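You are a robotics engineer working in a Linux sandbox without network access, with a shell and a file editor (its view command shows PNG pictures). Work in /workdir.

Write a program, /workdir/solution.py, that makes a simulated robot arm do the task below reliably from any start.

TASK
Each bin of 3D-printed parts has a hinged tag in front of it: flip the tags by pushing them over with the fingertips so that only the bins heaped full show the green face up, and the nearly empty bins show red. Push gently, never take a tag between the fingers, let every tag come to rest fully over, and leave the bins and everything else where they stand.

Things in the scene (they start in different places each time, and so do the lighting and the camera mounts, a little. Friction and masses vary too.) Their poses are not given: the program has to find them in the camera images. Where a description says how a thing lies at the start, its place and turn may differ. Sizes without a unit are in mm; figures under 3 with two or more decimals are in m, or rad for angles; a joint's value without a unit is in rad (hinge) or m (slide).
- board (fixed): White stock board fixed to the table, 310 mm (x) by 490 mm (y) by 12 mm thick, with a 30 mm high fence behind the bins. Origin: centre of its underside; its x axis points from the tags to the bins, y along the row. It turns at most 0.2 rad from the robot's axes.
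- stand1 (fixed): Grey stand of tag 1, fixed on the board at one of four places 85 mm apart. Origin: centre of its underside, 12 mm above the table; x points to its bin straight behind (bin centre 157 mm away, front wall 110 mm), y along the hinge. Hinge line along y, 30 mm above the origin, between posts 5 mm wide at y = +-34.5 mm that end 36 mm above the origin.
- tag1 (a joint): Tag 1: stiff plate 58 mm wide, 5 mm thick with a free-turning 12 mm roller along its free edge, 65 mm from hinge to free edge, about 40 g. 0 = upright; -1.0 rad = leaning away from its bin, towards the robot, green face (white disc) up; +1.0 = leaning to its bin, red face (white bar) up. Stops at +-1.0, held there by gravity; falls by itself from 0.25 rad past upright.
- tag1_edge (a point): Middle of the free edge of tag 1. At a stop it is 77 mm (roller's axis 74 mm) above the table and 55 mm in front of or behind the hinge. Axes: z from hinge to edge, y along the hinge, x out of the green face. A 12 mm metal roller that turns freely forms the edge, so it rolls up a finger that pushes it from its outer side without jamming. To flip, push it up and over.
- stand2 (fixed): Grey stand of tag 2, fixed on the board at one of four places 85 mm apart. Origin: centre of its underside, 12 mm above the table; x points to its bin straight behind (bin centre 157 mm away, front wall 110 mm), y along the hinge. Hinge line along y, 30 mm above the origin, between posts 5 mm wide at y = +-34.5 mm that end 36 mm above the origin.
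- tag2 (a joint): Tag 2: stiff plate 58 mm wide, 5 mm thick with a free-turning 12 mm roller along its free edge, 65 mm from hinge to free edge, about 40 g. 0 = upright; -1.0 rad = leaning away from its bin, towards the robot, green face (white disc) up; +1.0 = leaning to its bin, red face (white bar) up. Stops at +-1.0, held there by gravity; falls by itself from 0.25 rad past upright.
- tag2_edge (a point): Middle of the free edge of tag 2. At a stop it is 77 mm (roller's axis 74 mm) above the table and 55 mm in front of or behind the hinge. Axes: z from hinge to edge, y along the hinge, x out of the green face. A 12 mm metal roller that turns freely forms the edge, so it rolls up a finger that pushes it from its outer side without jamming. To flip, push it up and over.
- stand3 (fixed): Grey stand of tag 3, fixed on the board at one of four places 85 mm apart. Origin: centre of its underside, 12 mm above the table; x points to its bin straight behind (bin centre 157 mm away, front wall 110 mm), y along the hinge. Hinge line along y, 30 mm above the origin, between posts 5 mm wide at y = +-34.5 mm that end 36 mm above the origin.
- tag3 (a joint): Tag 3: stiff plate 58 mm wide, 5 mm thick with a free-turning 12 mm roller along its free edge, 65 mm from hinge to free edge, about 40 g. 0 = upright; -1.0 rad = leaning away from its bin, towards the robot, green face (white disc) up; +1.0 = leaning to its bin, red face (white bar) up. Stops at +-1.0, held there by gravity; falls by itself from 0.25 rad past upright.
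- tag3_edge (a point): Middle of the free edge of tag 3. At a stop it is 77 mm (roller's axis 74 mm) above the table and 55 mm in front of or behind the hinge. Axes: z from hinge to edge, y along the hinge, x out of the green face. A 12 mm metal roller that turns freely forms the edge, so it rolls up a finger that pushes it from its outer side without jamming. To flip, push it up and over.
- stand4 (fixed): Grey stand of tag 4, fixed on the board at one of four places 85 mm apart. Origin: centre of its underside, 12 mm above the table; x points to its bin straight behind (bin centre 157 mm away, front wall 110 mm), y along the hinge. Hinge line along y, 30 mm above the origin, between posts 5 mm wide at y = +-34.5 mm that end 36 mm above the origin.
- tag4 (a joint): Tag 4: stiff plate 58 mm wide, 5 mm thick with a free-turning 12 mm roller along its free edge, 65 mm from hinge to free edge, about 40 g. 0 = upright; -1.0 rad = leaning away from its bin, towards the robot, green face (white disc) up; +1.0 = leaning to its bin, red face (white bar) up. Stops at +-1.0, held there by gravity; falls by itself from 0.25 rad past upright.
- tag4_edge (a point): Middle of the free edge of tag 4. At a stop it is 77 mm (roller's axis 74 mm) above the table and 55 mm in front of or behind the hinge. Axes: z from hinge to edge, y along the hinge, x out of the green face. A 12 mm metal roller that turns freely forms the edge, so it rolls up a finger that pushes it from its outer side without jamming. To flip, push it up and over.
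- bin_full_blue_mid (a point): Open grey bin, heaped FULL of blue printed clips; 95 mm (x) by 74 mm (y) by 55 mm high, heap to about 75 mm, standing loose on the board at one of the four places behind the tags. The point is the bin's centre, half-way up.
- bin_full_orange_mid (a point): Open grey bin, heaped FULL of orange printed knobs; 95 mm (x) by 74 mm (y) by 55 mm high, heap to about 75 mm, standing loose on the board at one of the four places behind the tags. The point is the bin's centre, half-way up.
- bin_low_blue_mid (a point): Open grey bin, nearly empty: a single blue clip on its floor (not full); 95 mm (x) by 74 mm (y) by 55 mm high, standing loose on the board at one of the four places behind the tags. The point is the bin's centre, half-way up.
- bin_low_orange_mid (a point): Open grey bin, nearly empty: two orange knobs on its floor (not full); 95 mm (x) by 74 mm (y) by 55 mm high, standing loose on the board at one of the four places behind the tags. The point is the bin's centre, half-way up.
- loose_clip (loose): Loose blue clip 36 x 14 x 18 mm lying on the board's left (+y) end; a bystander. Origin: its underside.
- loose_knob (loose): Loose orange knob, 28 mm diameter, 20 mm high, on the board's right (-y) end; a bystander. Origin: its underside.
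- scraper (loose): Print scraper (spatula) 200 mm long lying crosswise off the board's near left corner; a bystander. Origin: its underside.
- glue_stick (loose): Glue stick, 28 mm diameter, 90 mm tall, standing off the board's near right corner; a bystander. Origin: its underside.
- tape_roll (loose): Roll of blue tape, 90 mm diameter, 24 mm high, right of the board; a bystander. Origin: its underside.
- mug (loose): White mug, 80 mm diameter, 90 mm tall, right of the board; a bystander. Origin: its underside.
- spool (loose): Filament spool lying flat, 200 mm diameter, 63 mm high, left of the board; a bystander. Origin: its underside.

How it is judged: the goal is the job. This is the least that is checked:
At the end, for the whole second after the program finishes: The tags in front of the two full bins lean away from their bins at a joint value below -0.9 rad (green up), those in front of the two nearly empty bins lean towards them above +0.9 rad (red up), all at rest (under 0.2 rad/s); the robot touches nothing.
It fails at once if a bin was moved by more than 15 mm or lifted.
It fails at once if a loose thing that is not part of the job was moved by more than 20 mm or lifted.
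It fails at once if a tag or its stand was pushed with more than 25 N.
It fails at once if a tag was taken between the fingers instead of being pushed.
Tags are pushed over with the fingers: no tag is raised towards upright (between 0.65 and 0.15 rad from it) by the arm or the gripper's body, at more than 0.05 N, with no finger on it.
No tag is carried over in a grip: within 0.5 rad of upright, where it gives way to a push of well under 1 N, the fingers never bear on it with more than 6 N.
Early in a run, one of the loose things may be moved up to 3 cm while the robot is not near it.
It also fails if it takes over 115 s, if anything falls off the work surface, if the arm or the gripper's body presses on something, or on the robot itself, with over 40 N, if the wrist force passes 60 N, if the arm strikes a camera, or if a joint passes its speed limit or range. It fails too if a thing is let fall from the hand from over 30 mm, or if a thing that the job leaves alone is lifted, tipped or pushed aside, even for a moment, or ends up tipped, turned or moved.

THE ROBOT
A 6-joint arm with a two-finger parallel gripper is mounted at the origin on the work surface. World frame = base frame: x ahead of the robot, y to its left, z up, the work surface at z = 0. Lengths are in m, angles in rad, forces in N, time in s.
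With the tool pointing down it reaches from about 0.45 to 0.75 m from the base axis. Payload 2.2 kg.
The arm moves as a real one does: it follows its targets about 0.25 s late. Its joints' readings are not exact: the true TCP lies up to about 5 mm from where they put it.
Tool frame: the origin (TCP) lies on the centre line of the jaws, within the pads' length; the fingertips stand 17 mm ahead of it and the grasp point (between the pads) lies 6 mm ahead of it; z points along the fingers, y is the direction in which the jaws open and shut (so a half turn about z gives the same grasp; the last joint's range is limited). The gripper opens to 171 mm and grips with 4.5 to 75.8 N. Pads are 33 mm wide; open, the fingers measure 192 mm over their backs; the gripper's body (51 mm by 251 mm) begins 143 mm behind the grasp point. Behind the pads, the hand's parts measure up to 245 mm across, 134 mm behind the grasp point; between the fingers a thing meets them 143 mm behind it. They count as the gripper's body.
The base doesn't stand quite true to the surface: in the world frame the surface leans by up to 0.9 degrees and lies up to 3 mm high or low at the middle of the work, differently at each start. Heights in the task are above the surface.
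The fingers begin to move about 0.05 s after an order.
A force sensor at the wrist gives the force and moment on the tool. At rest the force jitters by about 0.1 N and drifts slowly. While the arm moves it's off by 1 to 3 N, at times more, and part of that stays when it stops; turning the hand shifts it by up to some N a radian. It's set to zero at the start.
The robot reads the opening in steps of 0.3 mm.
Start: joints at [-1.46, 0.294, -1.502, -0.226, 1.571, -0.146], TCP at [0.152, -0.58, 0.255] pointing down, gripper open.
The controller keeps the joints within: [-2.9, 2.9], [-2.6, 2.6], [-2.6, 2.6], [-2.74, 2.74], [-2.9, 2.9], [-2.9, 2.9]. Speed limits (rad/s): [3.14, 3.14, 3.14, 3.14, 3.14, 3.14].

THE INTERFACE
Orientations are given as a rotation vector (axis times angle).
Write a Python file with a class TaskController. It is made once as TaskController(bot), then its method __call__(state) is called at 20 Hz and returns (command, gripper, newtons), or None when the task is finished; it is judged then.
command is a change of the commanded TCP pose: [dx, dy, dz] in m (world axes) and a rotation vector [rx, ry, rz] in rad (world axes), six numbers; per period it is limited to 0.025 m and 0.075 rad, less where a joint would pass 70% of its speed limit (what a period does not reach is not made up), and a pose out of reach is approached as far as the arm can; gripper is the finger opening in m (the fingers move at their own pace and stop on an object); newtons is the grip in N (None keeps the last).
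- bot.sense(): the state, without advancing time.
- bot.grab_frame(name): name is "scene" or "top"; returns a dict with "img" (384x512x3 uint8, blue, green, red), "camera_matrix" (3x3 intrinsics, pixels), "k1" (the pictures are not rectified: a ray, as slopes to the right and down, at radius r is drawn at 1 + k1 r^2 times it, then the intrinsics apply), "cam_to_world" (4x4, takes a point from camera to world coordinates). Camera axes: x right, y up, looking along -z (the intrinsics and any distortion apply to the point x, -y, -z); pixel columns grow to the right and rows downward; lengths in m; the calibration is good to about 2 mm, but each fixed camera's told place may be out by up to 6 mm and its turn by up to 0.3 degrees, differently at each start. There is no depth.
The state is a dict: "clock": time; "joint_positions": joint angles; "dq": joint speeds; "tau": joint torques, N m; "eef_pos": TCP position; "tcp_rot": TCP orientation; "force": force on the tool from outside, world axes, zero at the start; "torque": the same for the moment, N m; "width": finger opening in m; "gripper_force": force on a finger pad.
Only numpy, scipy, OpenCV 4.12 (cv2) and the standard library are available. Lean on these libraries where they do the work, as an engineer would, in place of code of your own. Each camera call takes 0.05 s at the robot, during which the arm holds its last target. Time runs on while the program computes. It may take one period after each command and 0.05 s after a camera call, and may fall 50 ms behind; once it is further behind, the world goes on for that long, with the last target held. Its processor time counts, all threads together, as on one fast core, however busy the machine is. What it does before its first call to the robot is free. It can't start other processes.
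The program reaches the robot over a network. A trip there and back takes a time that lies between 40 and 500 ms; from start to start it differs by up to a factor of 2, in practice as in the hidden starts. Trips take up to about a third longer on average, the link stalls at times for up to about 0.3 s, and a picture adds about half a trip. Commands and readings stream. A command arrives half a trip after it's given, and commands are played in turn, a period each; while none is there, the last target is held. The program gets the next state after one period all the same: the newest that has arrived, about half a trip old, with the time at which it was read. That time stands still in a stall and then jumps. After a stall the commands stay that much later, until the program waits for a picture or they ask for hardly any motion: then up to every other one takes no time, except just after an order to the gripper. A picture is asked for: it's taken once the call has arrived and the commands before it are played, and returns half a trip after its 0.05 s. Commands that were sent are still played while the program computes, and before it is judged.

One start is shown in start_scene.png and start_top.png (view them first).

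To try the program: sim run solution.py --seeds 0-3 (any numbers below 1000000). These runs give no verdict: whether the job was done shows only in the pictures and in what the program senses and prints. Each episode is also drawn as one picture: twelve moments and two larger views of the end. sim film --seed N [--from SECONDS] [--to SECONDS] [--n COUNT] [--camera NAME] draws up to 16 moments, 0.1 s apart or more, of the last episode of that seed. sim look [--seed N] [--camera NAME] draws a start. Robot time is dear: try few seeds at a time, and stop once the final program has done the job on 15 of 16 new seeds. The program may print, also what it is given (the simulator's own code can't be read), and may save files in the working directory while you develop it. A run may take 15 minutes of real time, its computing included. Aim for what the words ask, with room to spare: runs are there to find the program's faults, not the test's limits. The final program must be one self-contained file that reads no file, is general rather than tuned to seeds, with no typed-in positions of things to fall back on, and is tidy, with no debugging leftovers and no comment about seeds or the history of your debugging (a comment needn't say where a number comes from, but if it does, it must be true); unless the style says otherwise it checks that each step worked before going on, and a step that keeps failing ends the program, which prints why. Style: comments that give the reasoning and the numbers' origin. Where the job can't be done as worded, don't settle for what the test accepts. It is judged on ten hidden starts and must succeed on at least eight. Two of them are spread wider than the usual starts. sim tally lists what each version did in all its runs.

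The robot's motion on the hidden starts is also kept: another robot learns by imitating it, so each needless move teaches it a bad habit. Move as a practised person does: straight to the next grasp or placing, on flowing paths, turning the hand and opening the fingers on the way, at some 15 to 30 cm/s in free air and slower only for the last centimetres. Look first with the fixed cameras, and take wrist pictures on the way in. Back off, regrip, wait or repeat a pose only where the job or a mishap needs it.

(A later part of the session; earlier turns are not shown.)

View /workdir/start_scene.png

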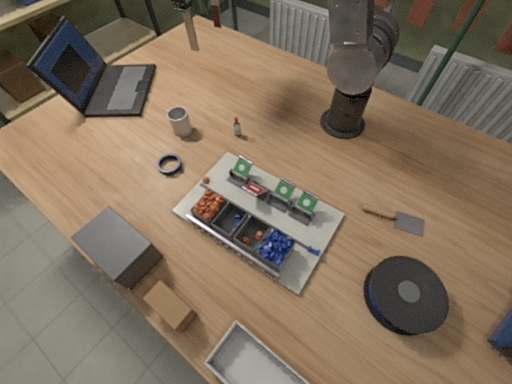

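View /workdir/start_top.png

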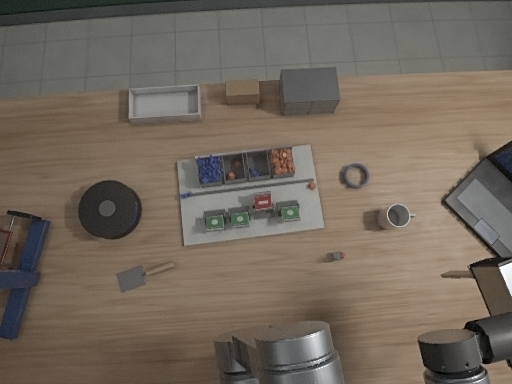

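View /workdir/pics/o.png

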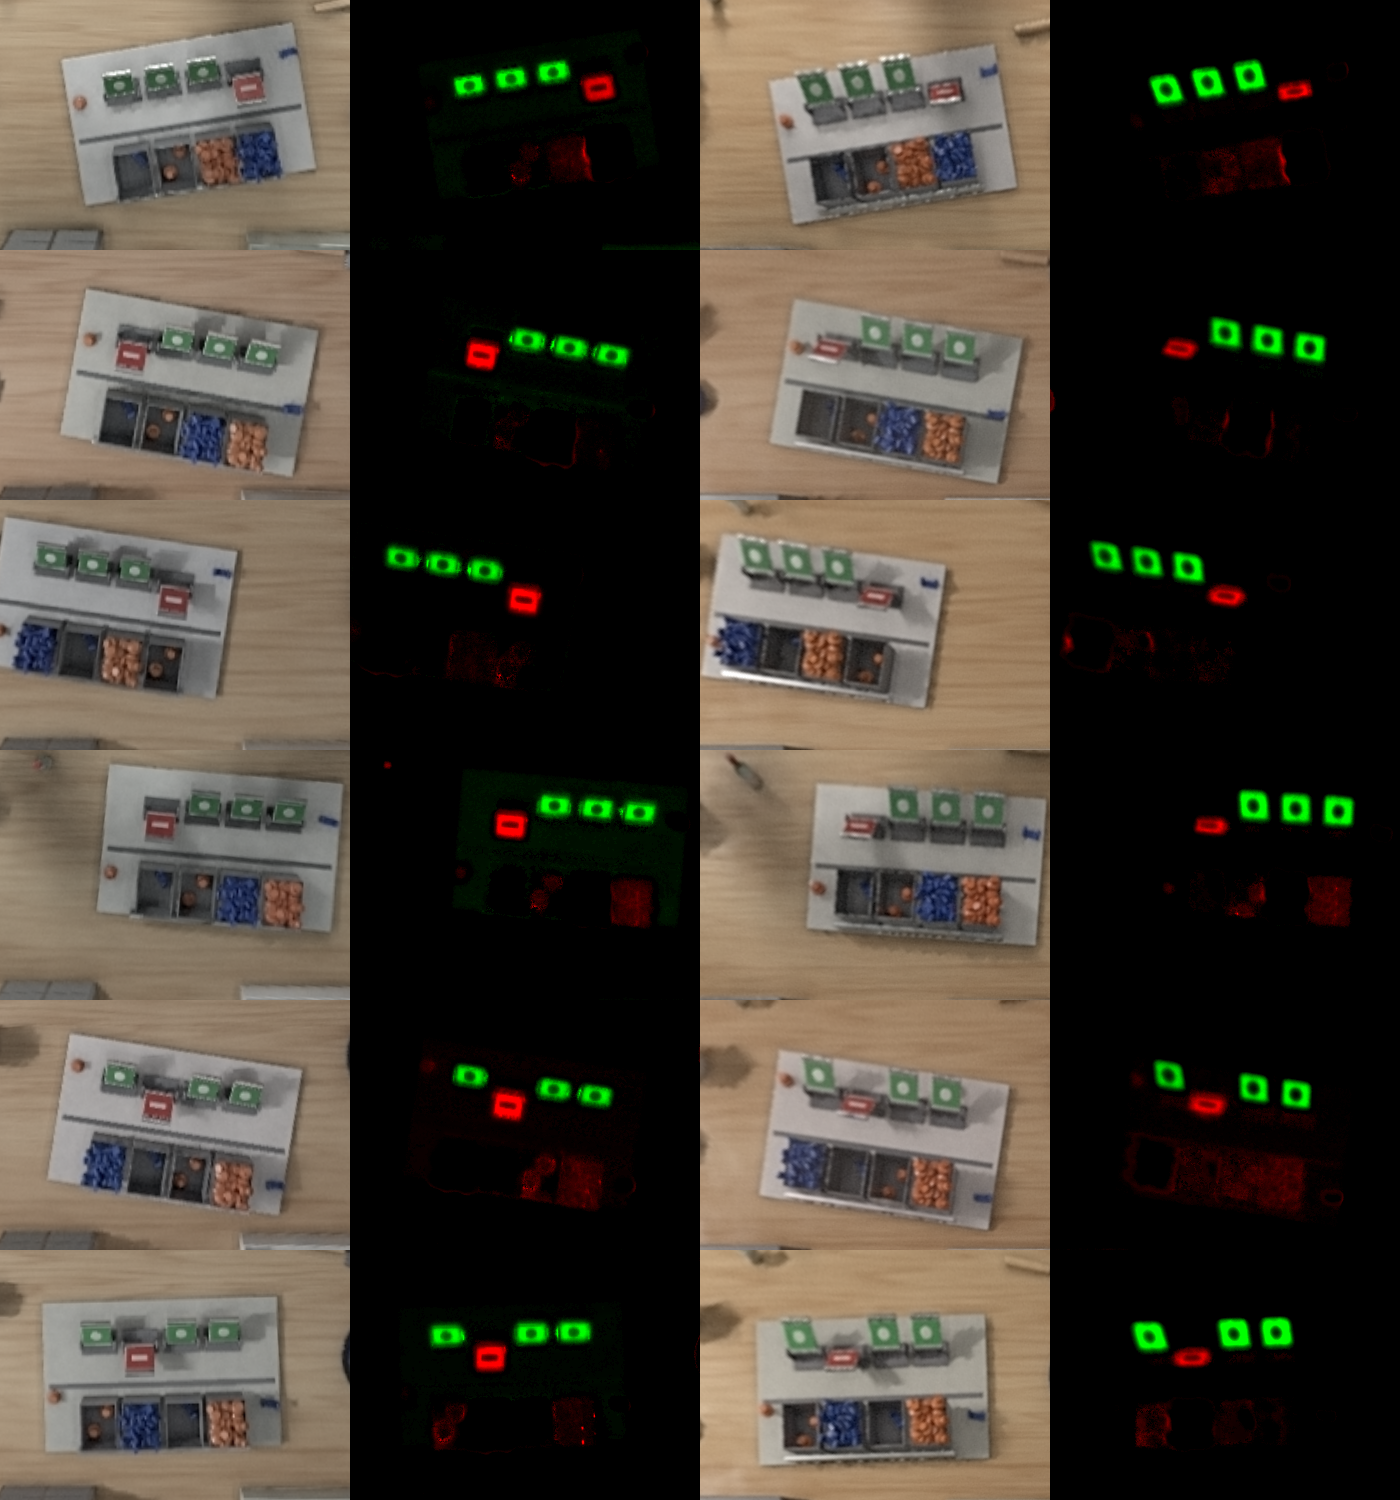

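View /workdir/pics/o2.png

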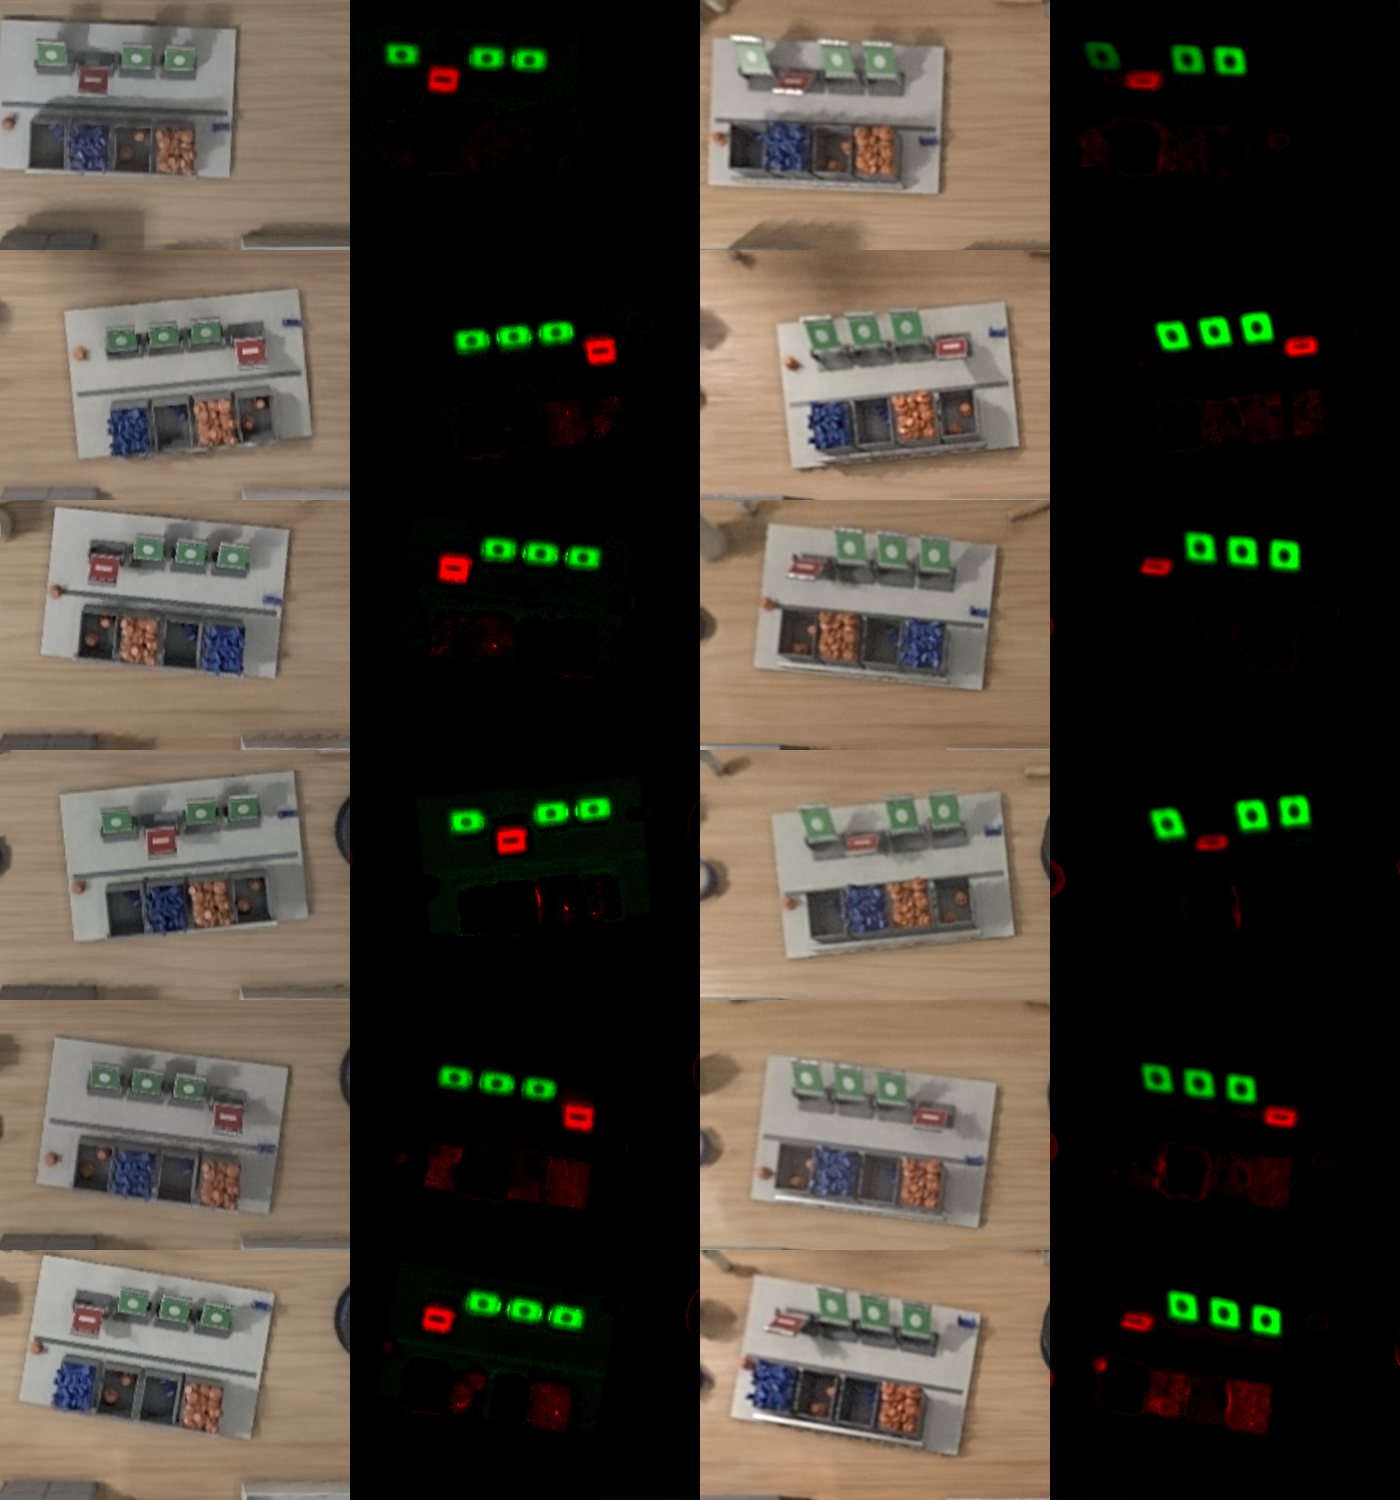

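```bash
cd /workdir; cat > m2.py <<'E'
import pickle,glob,cv2,numpy as np
from scipy import ndimage as ni
from scipy.optimize import least_squares
np.set_printoptions(precision=1,suppress=True,linewidth=170)
fs=sorted(glob.glob('data/c*.pkl'))
def proj(f,P):
    T=np.linalg.inv(f['cam_to_world']);p=P@T[:3,:3].T+T[:3,3];x=p[...,0]/-p[...,2];y=-p[...,1]/-p[...,2]
    s=1+f['k1']*(x*x+y*y);K=f['camera_matrix'];return np.stack([K[0,0]*x*s+K[0,2],K[1,1]*y*s+K[1,2]],-1)
X,Y=np.meshgrid(np.arange(.35,.65,.001),np.arange(-.35,.35,.001),indexing='ij')
for f in fs:
    d=pickle.load(open(f,'rb'));C={}
    for cam in('top','scene'):
        uv=proj(d[cam],np.stack([X,Y,0*X+.06],-1)).astype(np.float32)
        im=cv2.remap(d[cam]['img'],uv[...,0],uv[...,1],cv2.INTER_LINEAR)
        b,g,rr=im.astype(float).transpose(2,0,1)+5
        G=(g-np.maximum(rr,b))/g; R=(rr-g-2*np.maximum(g-b,0))/rr
        c=[]
        for s,S,t in((-1,G,.06),(1,R,.16)):
            l,n=ni.label(S>t)
            for i in range(1,n+1):
                m=l==i
                if m.sum()>500:
                    m&=S>.5*np.percentile(S[m],90)
                    h=cv2.convexHull(np.argwhere(m).astype(np.int32));M=cv2.moments(h)
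                    c.append((.35+M['m10']/M['m00']*.001,-.35+M['m01']/M['m00']*.001,s,M['m00']))
        C[cam]=np.array(sorted(c,key=lambda a:a[1]))
    if len(C['top'])!=4 or len(C['scene'])!=4: print('bad');continue
    out=[]
    for cam in C:
        c=C[cam]
        def r(p):
            u=np.array([np.cos(p[2]),np.sin(p[2])]);v=np.array([-u[1],u[0]])
            return (p[:2]+np.outer(c[:,2]*p[3],u)+np.outer((np.arange(4)-1.5)*.085,v)-c[:,:2]).ravel()
        s=least_squares(r,[.5,0,0,.025]);out.append(s.x)
        print(cam[:3],s.x*1000,s.fun*1000,c[:,3])
    Z=[]
    for a,b in zip(C['top'],C['scene']):
        s=least_squares(lambda P:np.r_[proj(d['top'],P)-proj(d['top'],np.r_[a[:2],.06]),proj(d['scene'],P)-proj(d['scene'],np.r_[b[:2],.06])],[.5,0,.06]);Z.append(s.x[2])
    print('    diff',(out[0]-out[1])*1000,'z',np.array(Z)*1000)
E
python3 m2.py
cat > probe.py <<'E'
import numpy as np, pickle, time
from scipy.spatial.transform import Rotation as Ro
class TaskController:
    def __init__(s,bot):
        s.bot=bot; s.g=s.run(); s.log=[]; s.fr=[]
    def __call__(s,st):
        s.st=st
        c=next(s.g,None)
        if c is None:
            pickle.dump((s.log,s.fr),open('/workdir/data/probe.pkl','wb'));return None
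        s.log.append((st,s.p.copy()))
        return c,0.0,10
    def mv(s,p,T,R=None,w=20,lin=False):
        n=int(T*20);p0=s.p.copy();rv=np.zeros(3) if R is None else (R*s.R.inv()).as_rotvec();a0=0
        if R is not None:s.R=R
        for i in range(1,n+1):
            t=i/n;a=t if lin else t*t*(3-2*t);d=(np.array(p)-p0)*(a-a0);s.p=s.p+d
            yield np.r_[d,rv*(a-a0)];a0=a
        for i in range(w):yield np.zeros(6)
        print(p,np.round(s.st['eef_pos'],4),np.round((Ro.from_rotvec(s.st['tcp_rot'])*s.R.inv()).as_rotvec(),3),np.round(s.st['joint_positions'],2),s.st['width'])
    def run(s):
        s.p=s.st['eef_pos'].copy();s.R=Ro.from_rotvec(s.st['tcp_rot'])
        R=Ro.from_matrix(np.array([[0,-1,0],[-1,0,0],[0,0,-1.]]))
        yield from s.mv([.5,-.1,.2],3,R)
        s.fr.append([s.bot.grab_frame(n) for n in('top','scene')])
        yield from s.mv([.42,-.1,.2],.6,lin=True)
        yield from s.mv([.38,0,.2],.8)
        yield from s.mv([.36,0,.075],1)
        s.fr.append([s.bot.grab_frame(n) for n in('top','scene')])
        yield from s.mv([.32,0,.075],.6)
        yield from s.mv([.35,0,.2],1)
        yield from s.mv([.6,.1,.2],1.5)
        s.fr.append([s.bot.grab_frame(n) for n in('top','scene')])
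E
sim run probe.py --seeds 5 --film
```

```text
top [522.3  17.1 161.5  23.8] [ 0.   0.3 -0.   0.3  0.  -0.4  0.  -0.2] [1772.5 1810.5 1891.5 2401.5]
sce [529.6  10.1 158.2  22. ] [-0.  -1.1 -0.1  0.1  0.3  0.1 -0.1  0.9] [2540.5 2602.5 2564.  1638.5]
    diff [-7.3  6.9  3.3  1.8] z [53.6 53.5 53.3 56.7]
top [ 559.1   42.  -174.4   23.4] [-0.2 -1.2  0.3 -0.1  0.2  0.9 -0.3  0.4] [2558.5 2137.5 2212.5 2111.5]
sce [ 545.4   39.  -169.9   23.5] [-0.  -0.1  0.2  0.6  0.   0.3 -0.2 -0.8] [1625.5 2565.5 2610.  2529.5]
    diff [13.6  3.  -4.5 -0.1] z [77.  77.5 77.8 78.7]
top [ 506.7 -125.2 -149.2   23.8] [-0.  -2.2  0.1  1.1  0.1  2.  -0.1 -0.9] [2027.5 2113.5 2146.  2471.5]
sce [ 501.4 -118.3 -145.4   22.9] [-1.1 -3.5 -0.2 -0.3  0.9  1.5  0.4  2.4] [2396. 2439. 2548. 1831.]
    diff [ 5.3 -6.9 -3.8  0.9] z [58.7 59.9 62.  65.9]
top [486.4  98.5 -74.5  23. ] [-0.1 -1.3  0.2 -0.1  0.3 -0.3 -0.4  1.7] [2377.5 2060.  1988.5 2242. ]
sce [485.9  98.3 -57.2  22.8] [-0.1 -2.5  0.8  0.4 -0.1  1.1 -0.6  1. ] [1501.  2677.  2699.5 2865.5]
    diff [  0.6   0.2 -17.3   0.1] z [57.5 60.9 61.9 63. ]
top [ 543.8   11.5 -155.8   23.8] [ 0.1 -0.5 -0.1 -0.9 -0.2 -1.   0.2  2.3] [2034.5 2657.5 1906.5 2041. ]
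sce [ 541.8   10.7 -150.8   23.7] [-0.1  0.6  0.2  1.1  0.  -0.4 -0.  -1.4] [2420.  2226.  2434.5 2458.5]
    diff [ 2.1  0.8 -4.9  0.1] z [62.4 64.  63.4 61.1]
top [539.8 -28.8  28.1  23.6] [ 0.3 -0.7  0.  -1.2 -0.3  0.1 -0.1  1.9] [2096.5 2486.5 2107.5 2197. ]
sce [540.4 -23.8  33.4  23.2] [-0.2 -1.2 -0.   0.9  0.4  0.1 -0.1  0.3] [2692.5 1901.5 2659.  2646. ]
    diff [-0.6 -4.9 -5.3  0.4] z [54.5 57.6 57.2 56.2]
top [ 486.6 -120.8  -41.8   23.7] [-0.  -0.4 -0.  -0.2  0.1  0.1 -0.1  0.5] [2010.5 2425.5 2195.  2142.5]
sce [ 488.5 -119.2  -58.4   24.8] [ 0.6 -0.2 -0.  -0.5 -1.4  0.2  0.9  0.6] [1879.  1592.5 2871.5 2772. ]
    diff [-1.9 -1.6 16.6 -1.2] z [60.8 56.5 55.5 56.7]
top [540.4  21.7  91.5  23. ] [ 0.  -0.9  0.   0.4 -0.1  0.4 -0.   0. ] [2104.  2190.5 2209.  2418. ]
sce [531.2  23.3  94.4  23.1] [-0.2 -0.4 -0.  -0.7  0.3  0.1 -0.1  1. ] [2625. 2706. 2849. 1701.]
    diff [ 9.2 -1.6 -2.9 -0. ] z [68.4 68.3 69.8 70.7]
top [475.  -13.5 -95.8  23.8] [-0.1 -1.1  0.4 -0.6 -0.2  0.8 -0.1  0.9] [2632.  2176.  2258.  2182.5]
sce [471.   -9.6 -90.3  23.5] [-0.1 -0.7  0.3  0.  -0.2  0.1 -0.   0.6] [1452. 2694. 2695. 2752.]
    diff [ 4.  -3.9 -5.5  0.4] z [61.8 62.  61.9 63.1]
top [503.   11.8  99.6  24. ] [ 0.2 -0.8  0.  -0.4 -0.1 -0.4 -0.2  1.6] [2197.5 2342.5 2207.  2270.5]
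sce [507.4  13.6  98.8  24.1] [-0.1 -0.2 -0.   0.2  0.2 -0.1 -0.1  0.1] [2921.5 1176.  2865.  2882.5]
    diff [-4.4 -1.8  0.7 -0. ] z [54.7 54.5 54.7 53.4]
top [ 544.2  -17.5 -128.7   23.9] [ 0.1 -0.8 -0.   0.9 -0.   0.6 -0.1 -0.6] [2032.  2158.  2081.5 2454. ]
sce [ 544.5  -13.2 -126.2   23.5] [-0.2 -0.9 -0.2  0.   0.3  0.1  0.1  0.7] [2534.  2609.5 2503.5 1814.5]
    diff [-0.3 -4.4 -2.5  0.4] z [55.8 55.7 56.7 58.6]
top [ 485.8  -46.5 -161.9   23.6] [-0.2 -1.2  0.2 -1.3 -0.1  0.5  0.1  1.9] [2365.  2285.5 2303.5 2295.5]
sce [ 491.8  -46.9 -166.4   23.5] [-0.1 -0.8  0.1 -0.3  0.2  0.4 -0.2  0.8] [1443.  2542.  2572.5 2549.5]
    diff [-6.   0.4  4.4  0.1] z [55.  54.4 53.6 51.7]
seed 5: ran (20.02 s)
  peaks (forces smoothed over 0.04 s; joint_speed as a share of its limit): {'wrist_N': 1.01, 'joint_speed': 0.3}
  printed:
    [0.5, -0.1, 0.2] [ 0.5004 -0.1062  0.2109] [-0.023  0.003 -0.   ] [-0.37  0.07 -1.94 -0.45  1.55  1.2 ] 0.000504
    [0.42, -0.1, 0.2] [ 0.4213 -0.106   0.2108] [-0.023  0.004  0.   ] [-0.43 -0.19 -2.18 -0.43  1.55  1.14] 0.000504
    [0.38, 0, 0.2] [ 0.3807 -0.0064  0.2107] [-0.023  0.004 -0.001] [-0.23 -0.39 -2.32 -0.35  1.55  1.34] 0.000504
    [0.36, 0, 0.075] [ 0.3719 -0.0059  0.0927] [-0.022  0.016 -0.   ] [-0.23 -0.05 -2.6  -0.97  1.55  1.34] 0.000504
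    [0.32, 0, 0.075] [ 0.3526 -0.0054  0.1044] [-0.02   0.043 -0.001] [-0.24 -0.18 -2.6  -0.81  1.54  1.33] 0.000504
    [0.35, 0, 0.2] [ 0.3826 -0.0056  0.2292] [-0.02   0.043 -0.   ] [-0.22 -0.37 -2.2  -0.23  1.54  1.35] 0.000504
    [0.6, 0.1, 0.2] [0.6325 0.0942 0.2297] [-0.02   0.043 -0.001] [ 0.02  0.48 -1.3  -0.17  1.55  1.59] 0.000504
seed 5 drawn, picture: /workdir/pics/film_13_5.png
1 run
```

View /workdir/pics/film_13_5.png

```bash
cd /workdir; cat > p2.py <<'E'
import pickle,cv2,numpy as np
np.set_printoptions(precision=4,suppress=True,linewidth=170)
log,fr=pickle.load(open('data/probe.pkl','rb'))
cv2.imwrite('pics/z.png',np.vstack([np.hstack([cv2.resize(f[i]['img'][40:300,120:420],None,fx=2.2,fy=2.2,interpolation=cv2.INTER_CUBIC) for f in fr]) for i in (0,1)]))
for i,(s,p) in enumerate(log[:125]): print(i,round(s['clock'],3),p,s['eef_pos'],round(s['width'],3),s['force'].round(1))
E
python3 p2.py; sim film --seed 5 --camera x
```

View /workdir/pics/z.png

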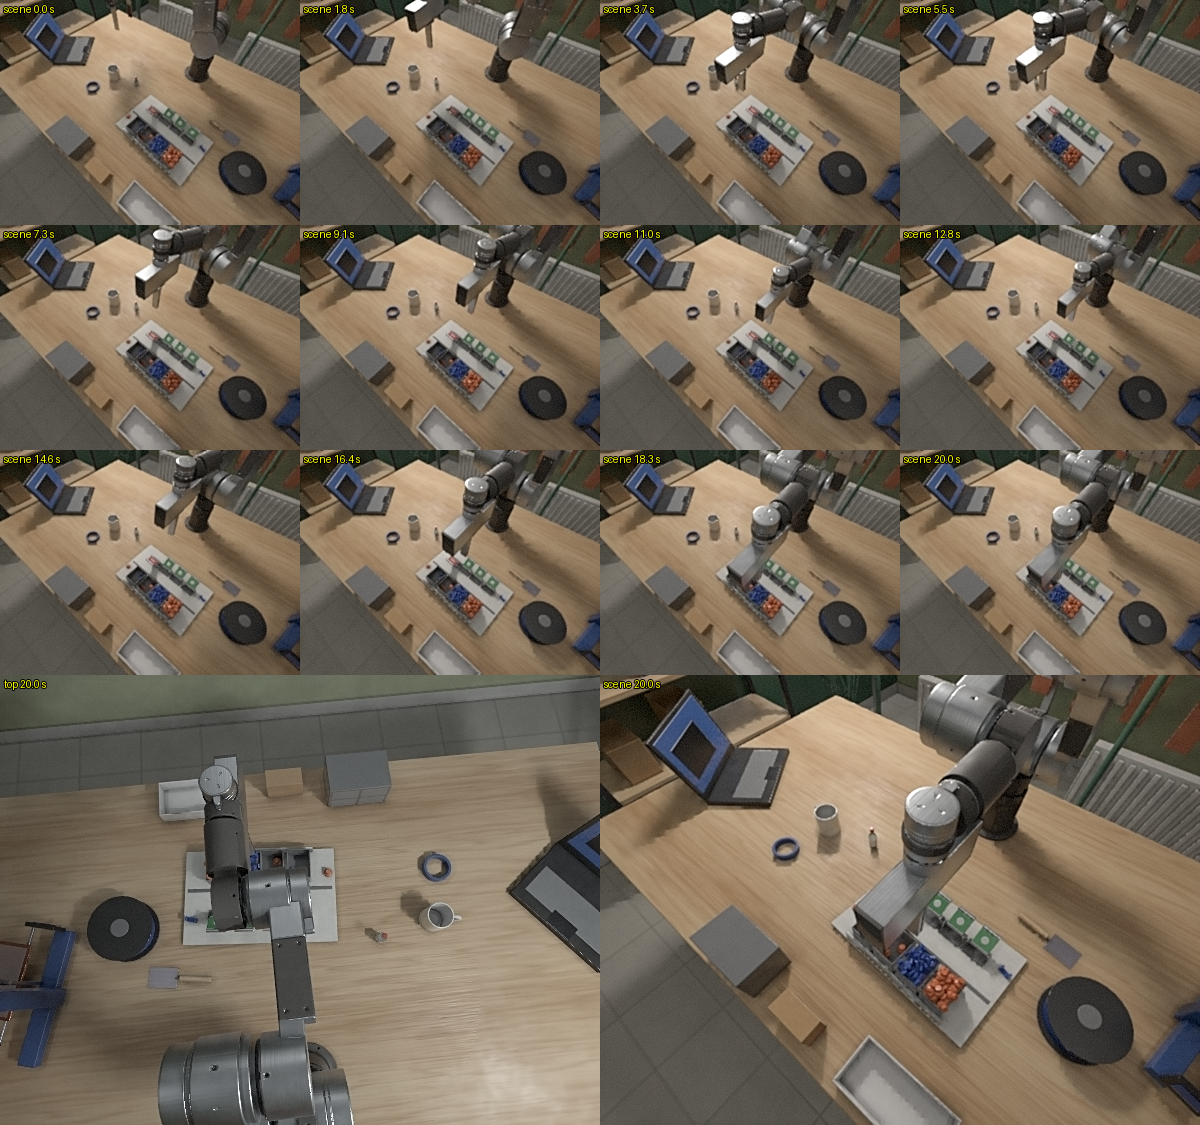

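```text
0 0.0 [ 0.1521 -0.574   0.2446] [ 0.1518 -0.5744  0.2447] 0.171 [0. 0. 0.]
1 0.0 [ 0.1529 -0.5729  0.2445] [ 0.1518 -0.5744  0.2447] 0.171 [0. 0. 0.]
2 0.0 [ 0.1543 -0.571   0.2444] [ 0.1518 -0.5744  0.2447] 0.171 [0. 0. 0.]
3 0.0 [ 0.1562 -0.5684  0.2441] [ 0.1518 -0.5744  0.2447] 0.171 [0. 0. 0.]
4 0.05 [ 0.1586 -0.5651  0.2438] [ 0.1517 -0.5743  0.2445] 0.171 [-0.4 -0.1 -0.2]
5 0.092 [ 0.1615 -0.5611  0.2434] [ 0.1518 -0.5744  0.2447] 0.171 [ 0.3 -0.2 -0.1]
6 0.15 [ 0.1649 -0.5566  0.243 ] [ 0.1518 -0.5745  0.2448] 0.171 [ 0.  -0.3  0.5]
7 0.2 [ 0.1687 -0.5514  0.2425] [ 0.1517 -0.5744  0.2446] 0.171 [ 0.  -0.3  0.3]
8 0.25 [ 0.1729 -0.5456  0.242 ] [ 0.1518 -0.5744  0.2446] 0.169 [ 0.  -0.6 -0.2]
9 0.292 [ 0.1776 -0.5393  0.2414] [ 0.1518 -0.5744  0.2447] 0.165 [ 0.2 -0.2  0.1]
10 0.333 [ 0.1826 -0.5324  0.2407] [ 0.1518 -0.5744  0.2449] 0.161 [-0.3 -0.5 -0.1]
11 0.367 [ 0.188  -0.5251  0.24  ] [ 0.1518 -0.5745  0.2453] 0.157 [-0.4  0.  -0.5]
12 0.45 [ 0.1937 -0.5173  0.2393] [ 0.1529 -0.5755  0.2488] 0.146 [-0.8 -0.2  0.5]
13 0.492 [ 0.1998 -0.509   0.2385] [ 0.1538 -0.5756  0.2508] 0.141 [-0.5  0.2  0.4]
14 0.542 [ 0.2062 -0.5003  0.2377] [ 0.1553 -0.5745  0.2521] 0.135 [-0.5 -0.6  0.3]
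15 0.592 [ 0.2129 -0.4912  0.2368] [ 0.1572 -0.5723  0.2526] 0.128 [-0.7 -0.6 -0.1]
16 0.65 [ 0.2198 -0.4817  0.236 ] [ 0.1599 -0.5688  0.2527] 0.121 [-0.1 -0.1  0.2]
17 0.692 [ 0.227  -0.4719  0.235 ] [ 0.1622 -0.5659  0.2527] 0.116 [ 0.3 -1.3  0.2]
18 0.733 [ 0.2344 -0.4618  0.2341] [ 0.1649 -0.5626  0.2527] 0.11 [-0.9 -0.9  0.1]
19 0.783 [ 0.2421 -0.4514  0.2331] [ 0.1684 -0.5581  0.2527] 0.104 [-0.5 -0.2 -0.7]
20 0.842 [ 0.2499 -0.4408  0.2321] [ 0.1731 -0.5521  0.2525] 0.097 [ 0.1  0.  -0.7]
21 0.883 [ 0.2579 -0.4298  0.2311] [ 0.1767 -0.5473  0.2521] 0.091 [ 0.6  0.2 -0.6]
22 0.942 [ 0.2661 -0.4187  0.23  ] [ 0.1822 -0.5399  0.2515] 0.084 [-0.4  0.2  0. ]
23 0.992 [ 0.2744 -0.4074  0.229 ] [ 0.1874 -0.533   0.251 ] 0.077 [-2.   0.9  1.5]
24 1.05 [ 0.2828 -0.396   0.2279] [ 0.1939 -0.5243  0.2503] 0.07 [-2.  -0.2  0.4]
25 1.083 [ 0.2913 -0.3844  0.2268] [ 0.1978 -0.5191  0.2499] 0.066 [-1.8  0.2  0.6]
26 1.133 [ 0.2999 -0.3727  0.2257] [ 0.2039 -0.5109  0.2493] 0.059 [-1.   0.2  1.2]
27 1.183 [ 0.3085 -0.3609  0.2246] [ 0.2104 -0.5023  0.2486] 0.053 [-1.   1.   1.1]
28 1.233 [ 0.3172 -0.3491  0.2235] [ 0.2171 -0.4933  0.2478] 0.047 [-2.4  0.3  0.5]
29 1.283 [ 0.3259 -0.3372  0.2223] [ 0.2241 -0.484   0.2471] 0.04 [-0.5  0.2 -0.3]
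30 1.333 [ 0.3346 -0.3254  0.2212] [ 0.2314 -0.4743  0.2463] 0.034 [-0.4  0.8 -0.7]
31 1.4 [ 0.3433 -0.3135  0.2201] [ 0.2414 -0.4609  0.2451] 0.026 [ 0.7 -1.8 -0.1]
32 1.433 [ 0.3519 -0.3017  0.219 ] [ 0.2465 -0.454   0.2445] 0.021 [-0.  -0.6 -0.2]
33 1.5 [ 0.3605 -0.29    0.2179] [ 0.257  -0.4398  0.2433] 0.013 [-0.9 -1.   0.2]
34 1.533 [ 0.369  -0.2785  0.2168] [ 0.2624 -0.4326  0.2427] 0.009 [ 1.1 -0.7 -0.4]
35 1.558 [ 0.3774 -0.267   0.2157] [ 0.2665 -0.4271  0.2422] 0.006 [ 1.3 -0.  -1.3]
36 1.625 [ 0.3857 -0.2557  0.2147] [ 0.2775 -0.4123  0.2409] 0.001 [ 0.5  0.7 -0.3]
37 1.667 [ 0.3939 -0.2446  0.2136] [ 0.2844 -0.4029  0.24  ] 0.001 [ 1.1  1.  -0.9]
38 1.7 [ 0.4019 -0.2337  0.2126] [ 0.2901 -0.3953  0.2393] 0.001 [-0.6  0.3 -0.1]
39 1.783 [ 0.4097 -0.223   0.2116] [ 0.3043 -0.3761  0.2376] 0.001 [-1.2 -1.6  0.1]
40 1.833 [ 0.4174 -0.2126  0.2106] [ 0.3129 -0.3645  0.2365] 0.001 [ 0.6 -0.1  0.1]
41 1.875 [ 0.4248 -0.2025  0.2097] [ 0.32   -0.3548  0.2356] 0.001 [-0.4  0.6 -0. ]
42 1.925 [ 0.432  -0.1927  0.2087] [ 0.3286 -0.3431  0.2345] 0.001 [ 0.3  0.5 -0.1]
43 1.983 [ 0.4389 -0.1832  0.2078] [ 0.3387 -0.3294  0.2332] 0.001 [-0.  -0.5  1.4]
44 2.033 [ 0.4456 -0.1741  0.207 ] [ 0.3472 -0.3178  0.2321] 0.001 [2.2 0.1 1.5]
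45 2.092 [ 0.452  -0.1654  0.2062] [ 0.3572 -0.3042  0.2308] 0.001 [1.9 0.1 1.5]
46 2.133 [ 0.458  -0.1572  0.2054] [ 0.3642 -0.2946  0.2299] 0.001 [0.2 0.3 0.5]
47 2.167 [ 0.4638 -0.1493  0.2046] [ 0.3698 -0.287   0.2292] 0.001 [0.6 0.4 0.6]
48 2.233 [ 0.4692 -0.142   0.204 ] [ 0.3807 -0.2719  0.2279] 0.001 [ 0.6  0.3 -0.5]
49 2.267 [ 0.4742 -0.1351  0.2033] [ 0.3862 -0.2645  0.2276] 0.001 [0.2 0.3 0.3]
50 2.317 [ 0.4788 -0.1288  0.2027] [ 0.3938 -0.2542  0.2269] 0.001 [-0.6 -0.8 -0.2]
51 2.4 [ 0.4831 -0.1231  0.2022] [ 0.4058 -0.2371  0.225 ] 0.001 [-0.7 -1.8  0.7]
52 2.45 [ 0.4869 -0.1179  0.2017] [ 0.4126 -0.2268  0.2234] 0.001 [-0.2 -1.2  0.5]
53 2.492 [ 0.4902 -0.1133  0.2013] [ 0.4184 -0.2184  0.2223] 0.001 [ 0.3 -1.  -0.4]
54 2.533 [ 0.4931 -0.1093  0.2009] [ 0.4243 -0.2104  0.2216] 0.001 [ 0.7 -0.7  0.1]
55 2.583 [ 0.4956 -0.106   0.2006] [ 0.4313 -0.2009  0.2209] 0.001 [ 1.6 -0.   1.3]
56 2.65 [ 0.4975 -0.1034  0.2003] [ 0.4402 -0.1886  0.2197] 0.001 [0.4 0.3 1.3]
57 2.692 [ 0.4989 -0.1015  0.2001] [ 0.4455 -0.1812  0.219 ] 0.001 [1.  0.3 0.7]
58 2.742 [ 0.4997 -0.1004  0.2   ] [ 0.4516 -0.1727  0.2181] 0.001 [1.1 0.9 0.1]
59 2.792 [ 0.5 -0.1  0.2] [ 0.4575 -0.1645  0.2173] 0.001 [1.4 0.3 0.4]
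60 2.842 [ 0.5 -0.1  0.2] [ 0.463  -0.1568  0.2166] 0.001 [ 0.7 -0.6 -0.3]
61 2.875 [ 0.5 -0.1  0.2] [ 0.4665 -0.1519  0.2161] 0.001 [0.2 0.2 0. ]
62 2.925 [ 0.5 -0.1  0.2] [ 0.4715 -0.1449  0.2154] 0.001 [ 2.2 -0.3  0. ]
63 3.0 [ 0.5 -0.1  0.2] [ 0.4782 -0.1355  0.2144] 0.001 [ 1.1 -1.2  0.4]
64 3.017 [ 0.5 -0.1  0.2] [ 0.4796 -0.1335  0.2142] 0.001 [1.4 0.  0.4]
65 3.1 [ 0.5 -0.1  0.2] [ 0.4857 -0.1248  0.2133] 0.001 [0.3 0.5 0.4]
66 3.142 [ 0.5 -0.1  0.2] [ 0.4884 -0.1211  0.213 ] 0.001 [ 0.2 -0.7  0.2]
67 3.192 [ 0.5 -0.1  0.2] [ 0.4913 -0.1175  0.2126] 0.001 [ 1.  -0.5  0.9]
68 3.225 [ 0.5 -0.1  0.2] [ 0.493  -0.1154  0.2123] 0.001 [1.1 0.1 1.1]
69 3.267 [ 0.5 -0.1  0.2] [ 0.4947 -0.1132  0.2119] 0.001 [0.  0.7 0.9]
70 3.308 [ 0.5 -0.1  0.2] [ 0.4961 -0.1115  0.2116] 0.001 [0.4 0.2 0.9]
71 3.383 [ 0.5 -0.1  0.2] [ 0.4978 -0.1093  0.2112] 0.001 [0.5 0.3 0.3]
72 3.425 [ 0.5 -0.1  0.2] [ 0.4984 -0.1085  0.2111] 0.001 [-0.  -0.  -0.5]
73 3.483 [ 0.5 -0.1  0.2] [ 0.4991 -0.1078  0.211 ] 0.001 [-0.1 -0.1 -0.2]
74 3.55 [ 0.5 -0.1  0.2] [ 0.4996 -0.1072  0.211 ] 0.001 [ 0.6 -0.4 -0.3]
75 3.6 [ 0.5 -0.1  0.2] [ 0.4999 -0.1069  0.211 ] 0.001 [ 0.1  0.1 -0.3]
76 3.642 [ 0.5 -0.1  0.2] [ 0.5001 -0.1067  0.211 ] 0.001 [ 0.4 -0.  -0.3]
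77 3.683 [ 0.5 -0.1  0.2] [ 0.5002 -0.1065  0.2109] 0.001 [ 0.4  0.  -0.1]
78 3.683 [ 0.5 -0.1  0.2] [ 0.5002 -0.1065  0.2109] 0.001 [ 0.4  0.  -0.1]
79 3.792 [ 0.5 -0.1  0.2] [ 0.5004 -0.1063  0.2109] 0.001 [ 0.5 -0.3 -0.3]
80 3.85 [ 0.4933 -0.1     0.2   ] [ 0.5004 -0.1062  0.2109] 0.001 [ 0.2 -0.5 -0.3]
81 4.983 [ 0.4867 -0.1     0.2   ] [ 0.5006 -0.1059  0.2108] 0.001 [ 0.3 -0.4  0.1]
82 5.017 [ 0.48 -0.1   0.2 ] [ 0.5006 -0.1059  0.2108] 0.001 [ 0.5 -0.2 -0.1]
83 5.067 [ 0.4733 -0.1     0.2   ] [ 0.5006 -0.1059  0.2108] 0.001 [ 0.2 -0.4  0.1]
84 5.125 [ 0.4667 -0.1     0.2   ] [ 0.5006 -0.1059  0.2108] 0.001 [ 0.3 -0.3 -0. ]
85 5.175 [ 0.46 -0.1   0.2 ] [ 0.5006 -0.1059  0.2108] 0.001 [ 0.2 -0.1 -0. ]
86 5.233 [ 0.4533 -0.1     0.2   ] [ 0.5006 -0.1059  0.2108] 0.001 [ 0.5 -0.4 -0.2]
87 5.283 [ 0.4467 -0.1     0.2   ] [ 0.5006 -0.1059  0.2108] 0.001 [ 0.4 -0.3 -0.1]
88 5.333 [ 0.44 -0.1   0.2 ] [ 0.5006 -0.1059  0.2108] 0.001 [ 0.2 -0.5 -0.3]
89 5.358 [ 0.4333 -0.1     0.2   ] [ 0.5006 -0.1059  0.2108] 0.001 [ 0.2 -0.1  0. ]
90 5.433 [ 0.4267 -0.1     0.2   ] [ 0.4998 -0.1059  0.2108] 0.001 [ 1.6 -0.4 -0.1]
91 5.483 [ 0.42 -0.1   0.2 ] [ 0.4972 -0.1058  0.2106] 0.001 [ 1.7 -0.2 -0.5]
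92 5.533 [ 0.42 -0.1   0.2 ] [ 0.4932 -0.1057  0.2103] 0.001 [ 1.5  0.1 -1.2]
93 5.575 [ 0.42 -0.1   0.2 ] [ 0.4893 -0.1056  0.2103] 0.001 [ 2.1  0.1 -0.7]
94 5.633 [ 0.42 -0.1   0.2 ] [ 0.4833 -0.1057  0.2108] 0.001 [ 0.1 -0.3 -0.4]
95 5.683 [ 0.42 -0.1   0.2 ] [ 0.4779 -0.1058  0.2113] 0.001 [ 0.9 -0.5  0. ]
96 5.733 [ 0.42 -0.1   0.2 ] [ 0.4721 -0.106   0.2116] 0.001 [1.2 0.9 0.4]
97 5.775 [ 0.42 -0.1   0.2 ] [ 0.4672 -0.1061  0.2119] 0.001 [0.7 0.6 0.6]
98 5.833 [ 0.42 -0.1   0.2 ] [ 0.4601 -0.1062  0.2123] 0.001 [ 0.5 -0.4  1.3]
99 5.875 [ 0.42 -0.1   0.2 ] [ 0.4548 -0.1063  0.2125] 0.001 [ 0.  -0.8  1. ]
100 5.925 [ 0.42 -0.1   0.2 ] [ 0.4483 -0.1063  0.2125] 0.001 [ 0.  -0.4  0.2]
101 5.975 [ 0.42 -0.1   0.2 ] [ 0.4418 -0.1063  0.2126] 0.001 [-0.3 -0.3  0.2]
102 6.033 [ 0.42 -0.1   0.2 ] [ 0.4355 -0.1062  0.2129] 0.001 [-0.1 -0.2 -0.4]
103 6.083 [ 0.42 -0.1   0.2 ] [ 0.4315 -0.1062  0.2131] 0.001 [ 0.2 -0.   0.1]
104 6.133 [ 0.42 -0.1   0.2 ] [ 0.4286 -0.1063  0.2131] 0.001 [0.1 0.2 0.1]
105 6.183 [ 0.42 -0.1   0.2 ] [ 0.4264 -0.1063  0.2127] 0.001 [ 0.3 -0.7  0.1]
106 6.233 [ 0.42 -0.1   0.2 ] [ 0.4247 -0.1062  0.2121] 0.001 [-0.3  0.  -0.2]
107 6.275 [ 0.42 -0.1   0.2 ] [ 0.4237 -0.1062  0.2117] 0.001 [ 0.   0.5 -0.5]
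108 6.325 [ 0.42 -0.1   0.2 ] [ 0.4227 -0.1061  0.2113] 0.001 [-0.1  0.2 -0.2]
109 6.358 [ 0.42 -0.1   0.2 ] [ 0.4223 -0.1061  0.2111] 0.001 [ 0.6  0.1 -0.1]
110 6.433 [ 0.42 -0.1   0.2 ] [ 0.4216 -0.106   0.2109] 0.001 [ 0.5  0.3 -0.2]
111 6.467 [ 0.42 -0.1   0.2 ] [ 0.4214 -0.106   0.2108] 0.001 [ 0.6 -0.  -0.2]
112 6.5 [ 0.4196 -0.0989  0.2   ] [ 0.4213 -0.106   0.2108] 0.001 [ 0.9  0.2 -0.1]
113 6.583 [ 0.4183 -0.0957  0.2   ] [ 0.421  -0.106   0.2108] 0.001 [0.6 0.2 0.2]
114 6.625 [ 0.4163 -0.0908  0.2   ] [ 0.4209 -0.106   0.2108] 0.001 [0.8 0.2 0. ]
115 6.683 [ 0.4137 -0.0844  0.2   ] [ 0.4208 -0.1059  0.2108] 0.001 [ 0.7  0.2 -0. ]
116 6.733 [ 0.4107 -0.0768  0.2   ] [ 0.4208 -0.1059  0.2108] 0.001 [ 0.6 -0.1  0.1]
117 6.775 [ 0.4073 -0.0684  0.2   ] [ 0.4207 -0.1059  0.2108] 0.001 [ 0.6  0.  -0. ]
118 6.825 [ 0.4037 -0.0593  0.2   ] [ 0.4207 -0.1059  0.2108] 0.001 [ 0.7  0.1 -0.1]
119 6.875 [ 0.4  -0.05  0.2 ] [ 0.4207 -0.1059  0.2108] 0.001 [0.8 0.1 0.2]
120 6.925 [ 0.3963 -0.0407  0.2   ] [ 0.4207 -0.1059  0.2108] 0.001 [ 0.8  0.1 -0.1]
121 6.975 [ 0.3927 -0.0316  0.2   ] [ 0.4206 -0.1059  0.2108] 0.001 [0.8 0.1 0. ]
122 7.033 [ 0.3893 -0.0232  0.2   ] [ 0.4203 -0.1058  0.2108] 0.001 [ 0.9 -0.7 -0.2]
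123 7.083 [ 0.3863 -0.0156  0.2   ] [ 0.4198 -0.1048  0.2107] 0.001 [ 0.4 -1.  -0.3]
124 7.133 [ 0.3837 -0.0092  0.2   ] [ 0.4189 -0.1026  0.2106] 0.001 [ 0.2 -1.4  0.1]
refused: cameras: scene, top
```

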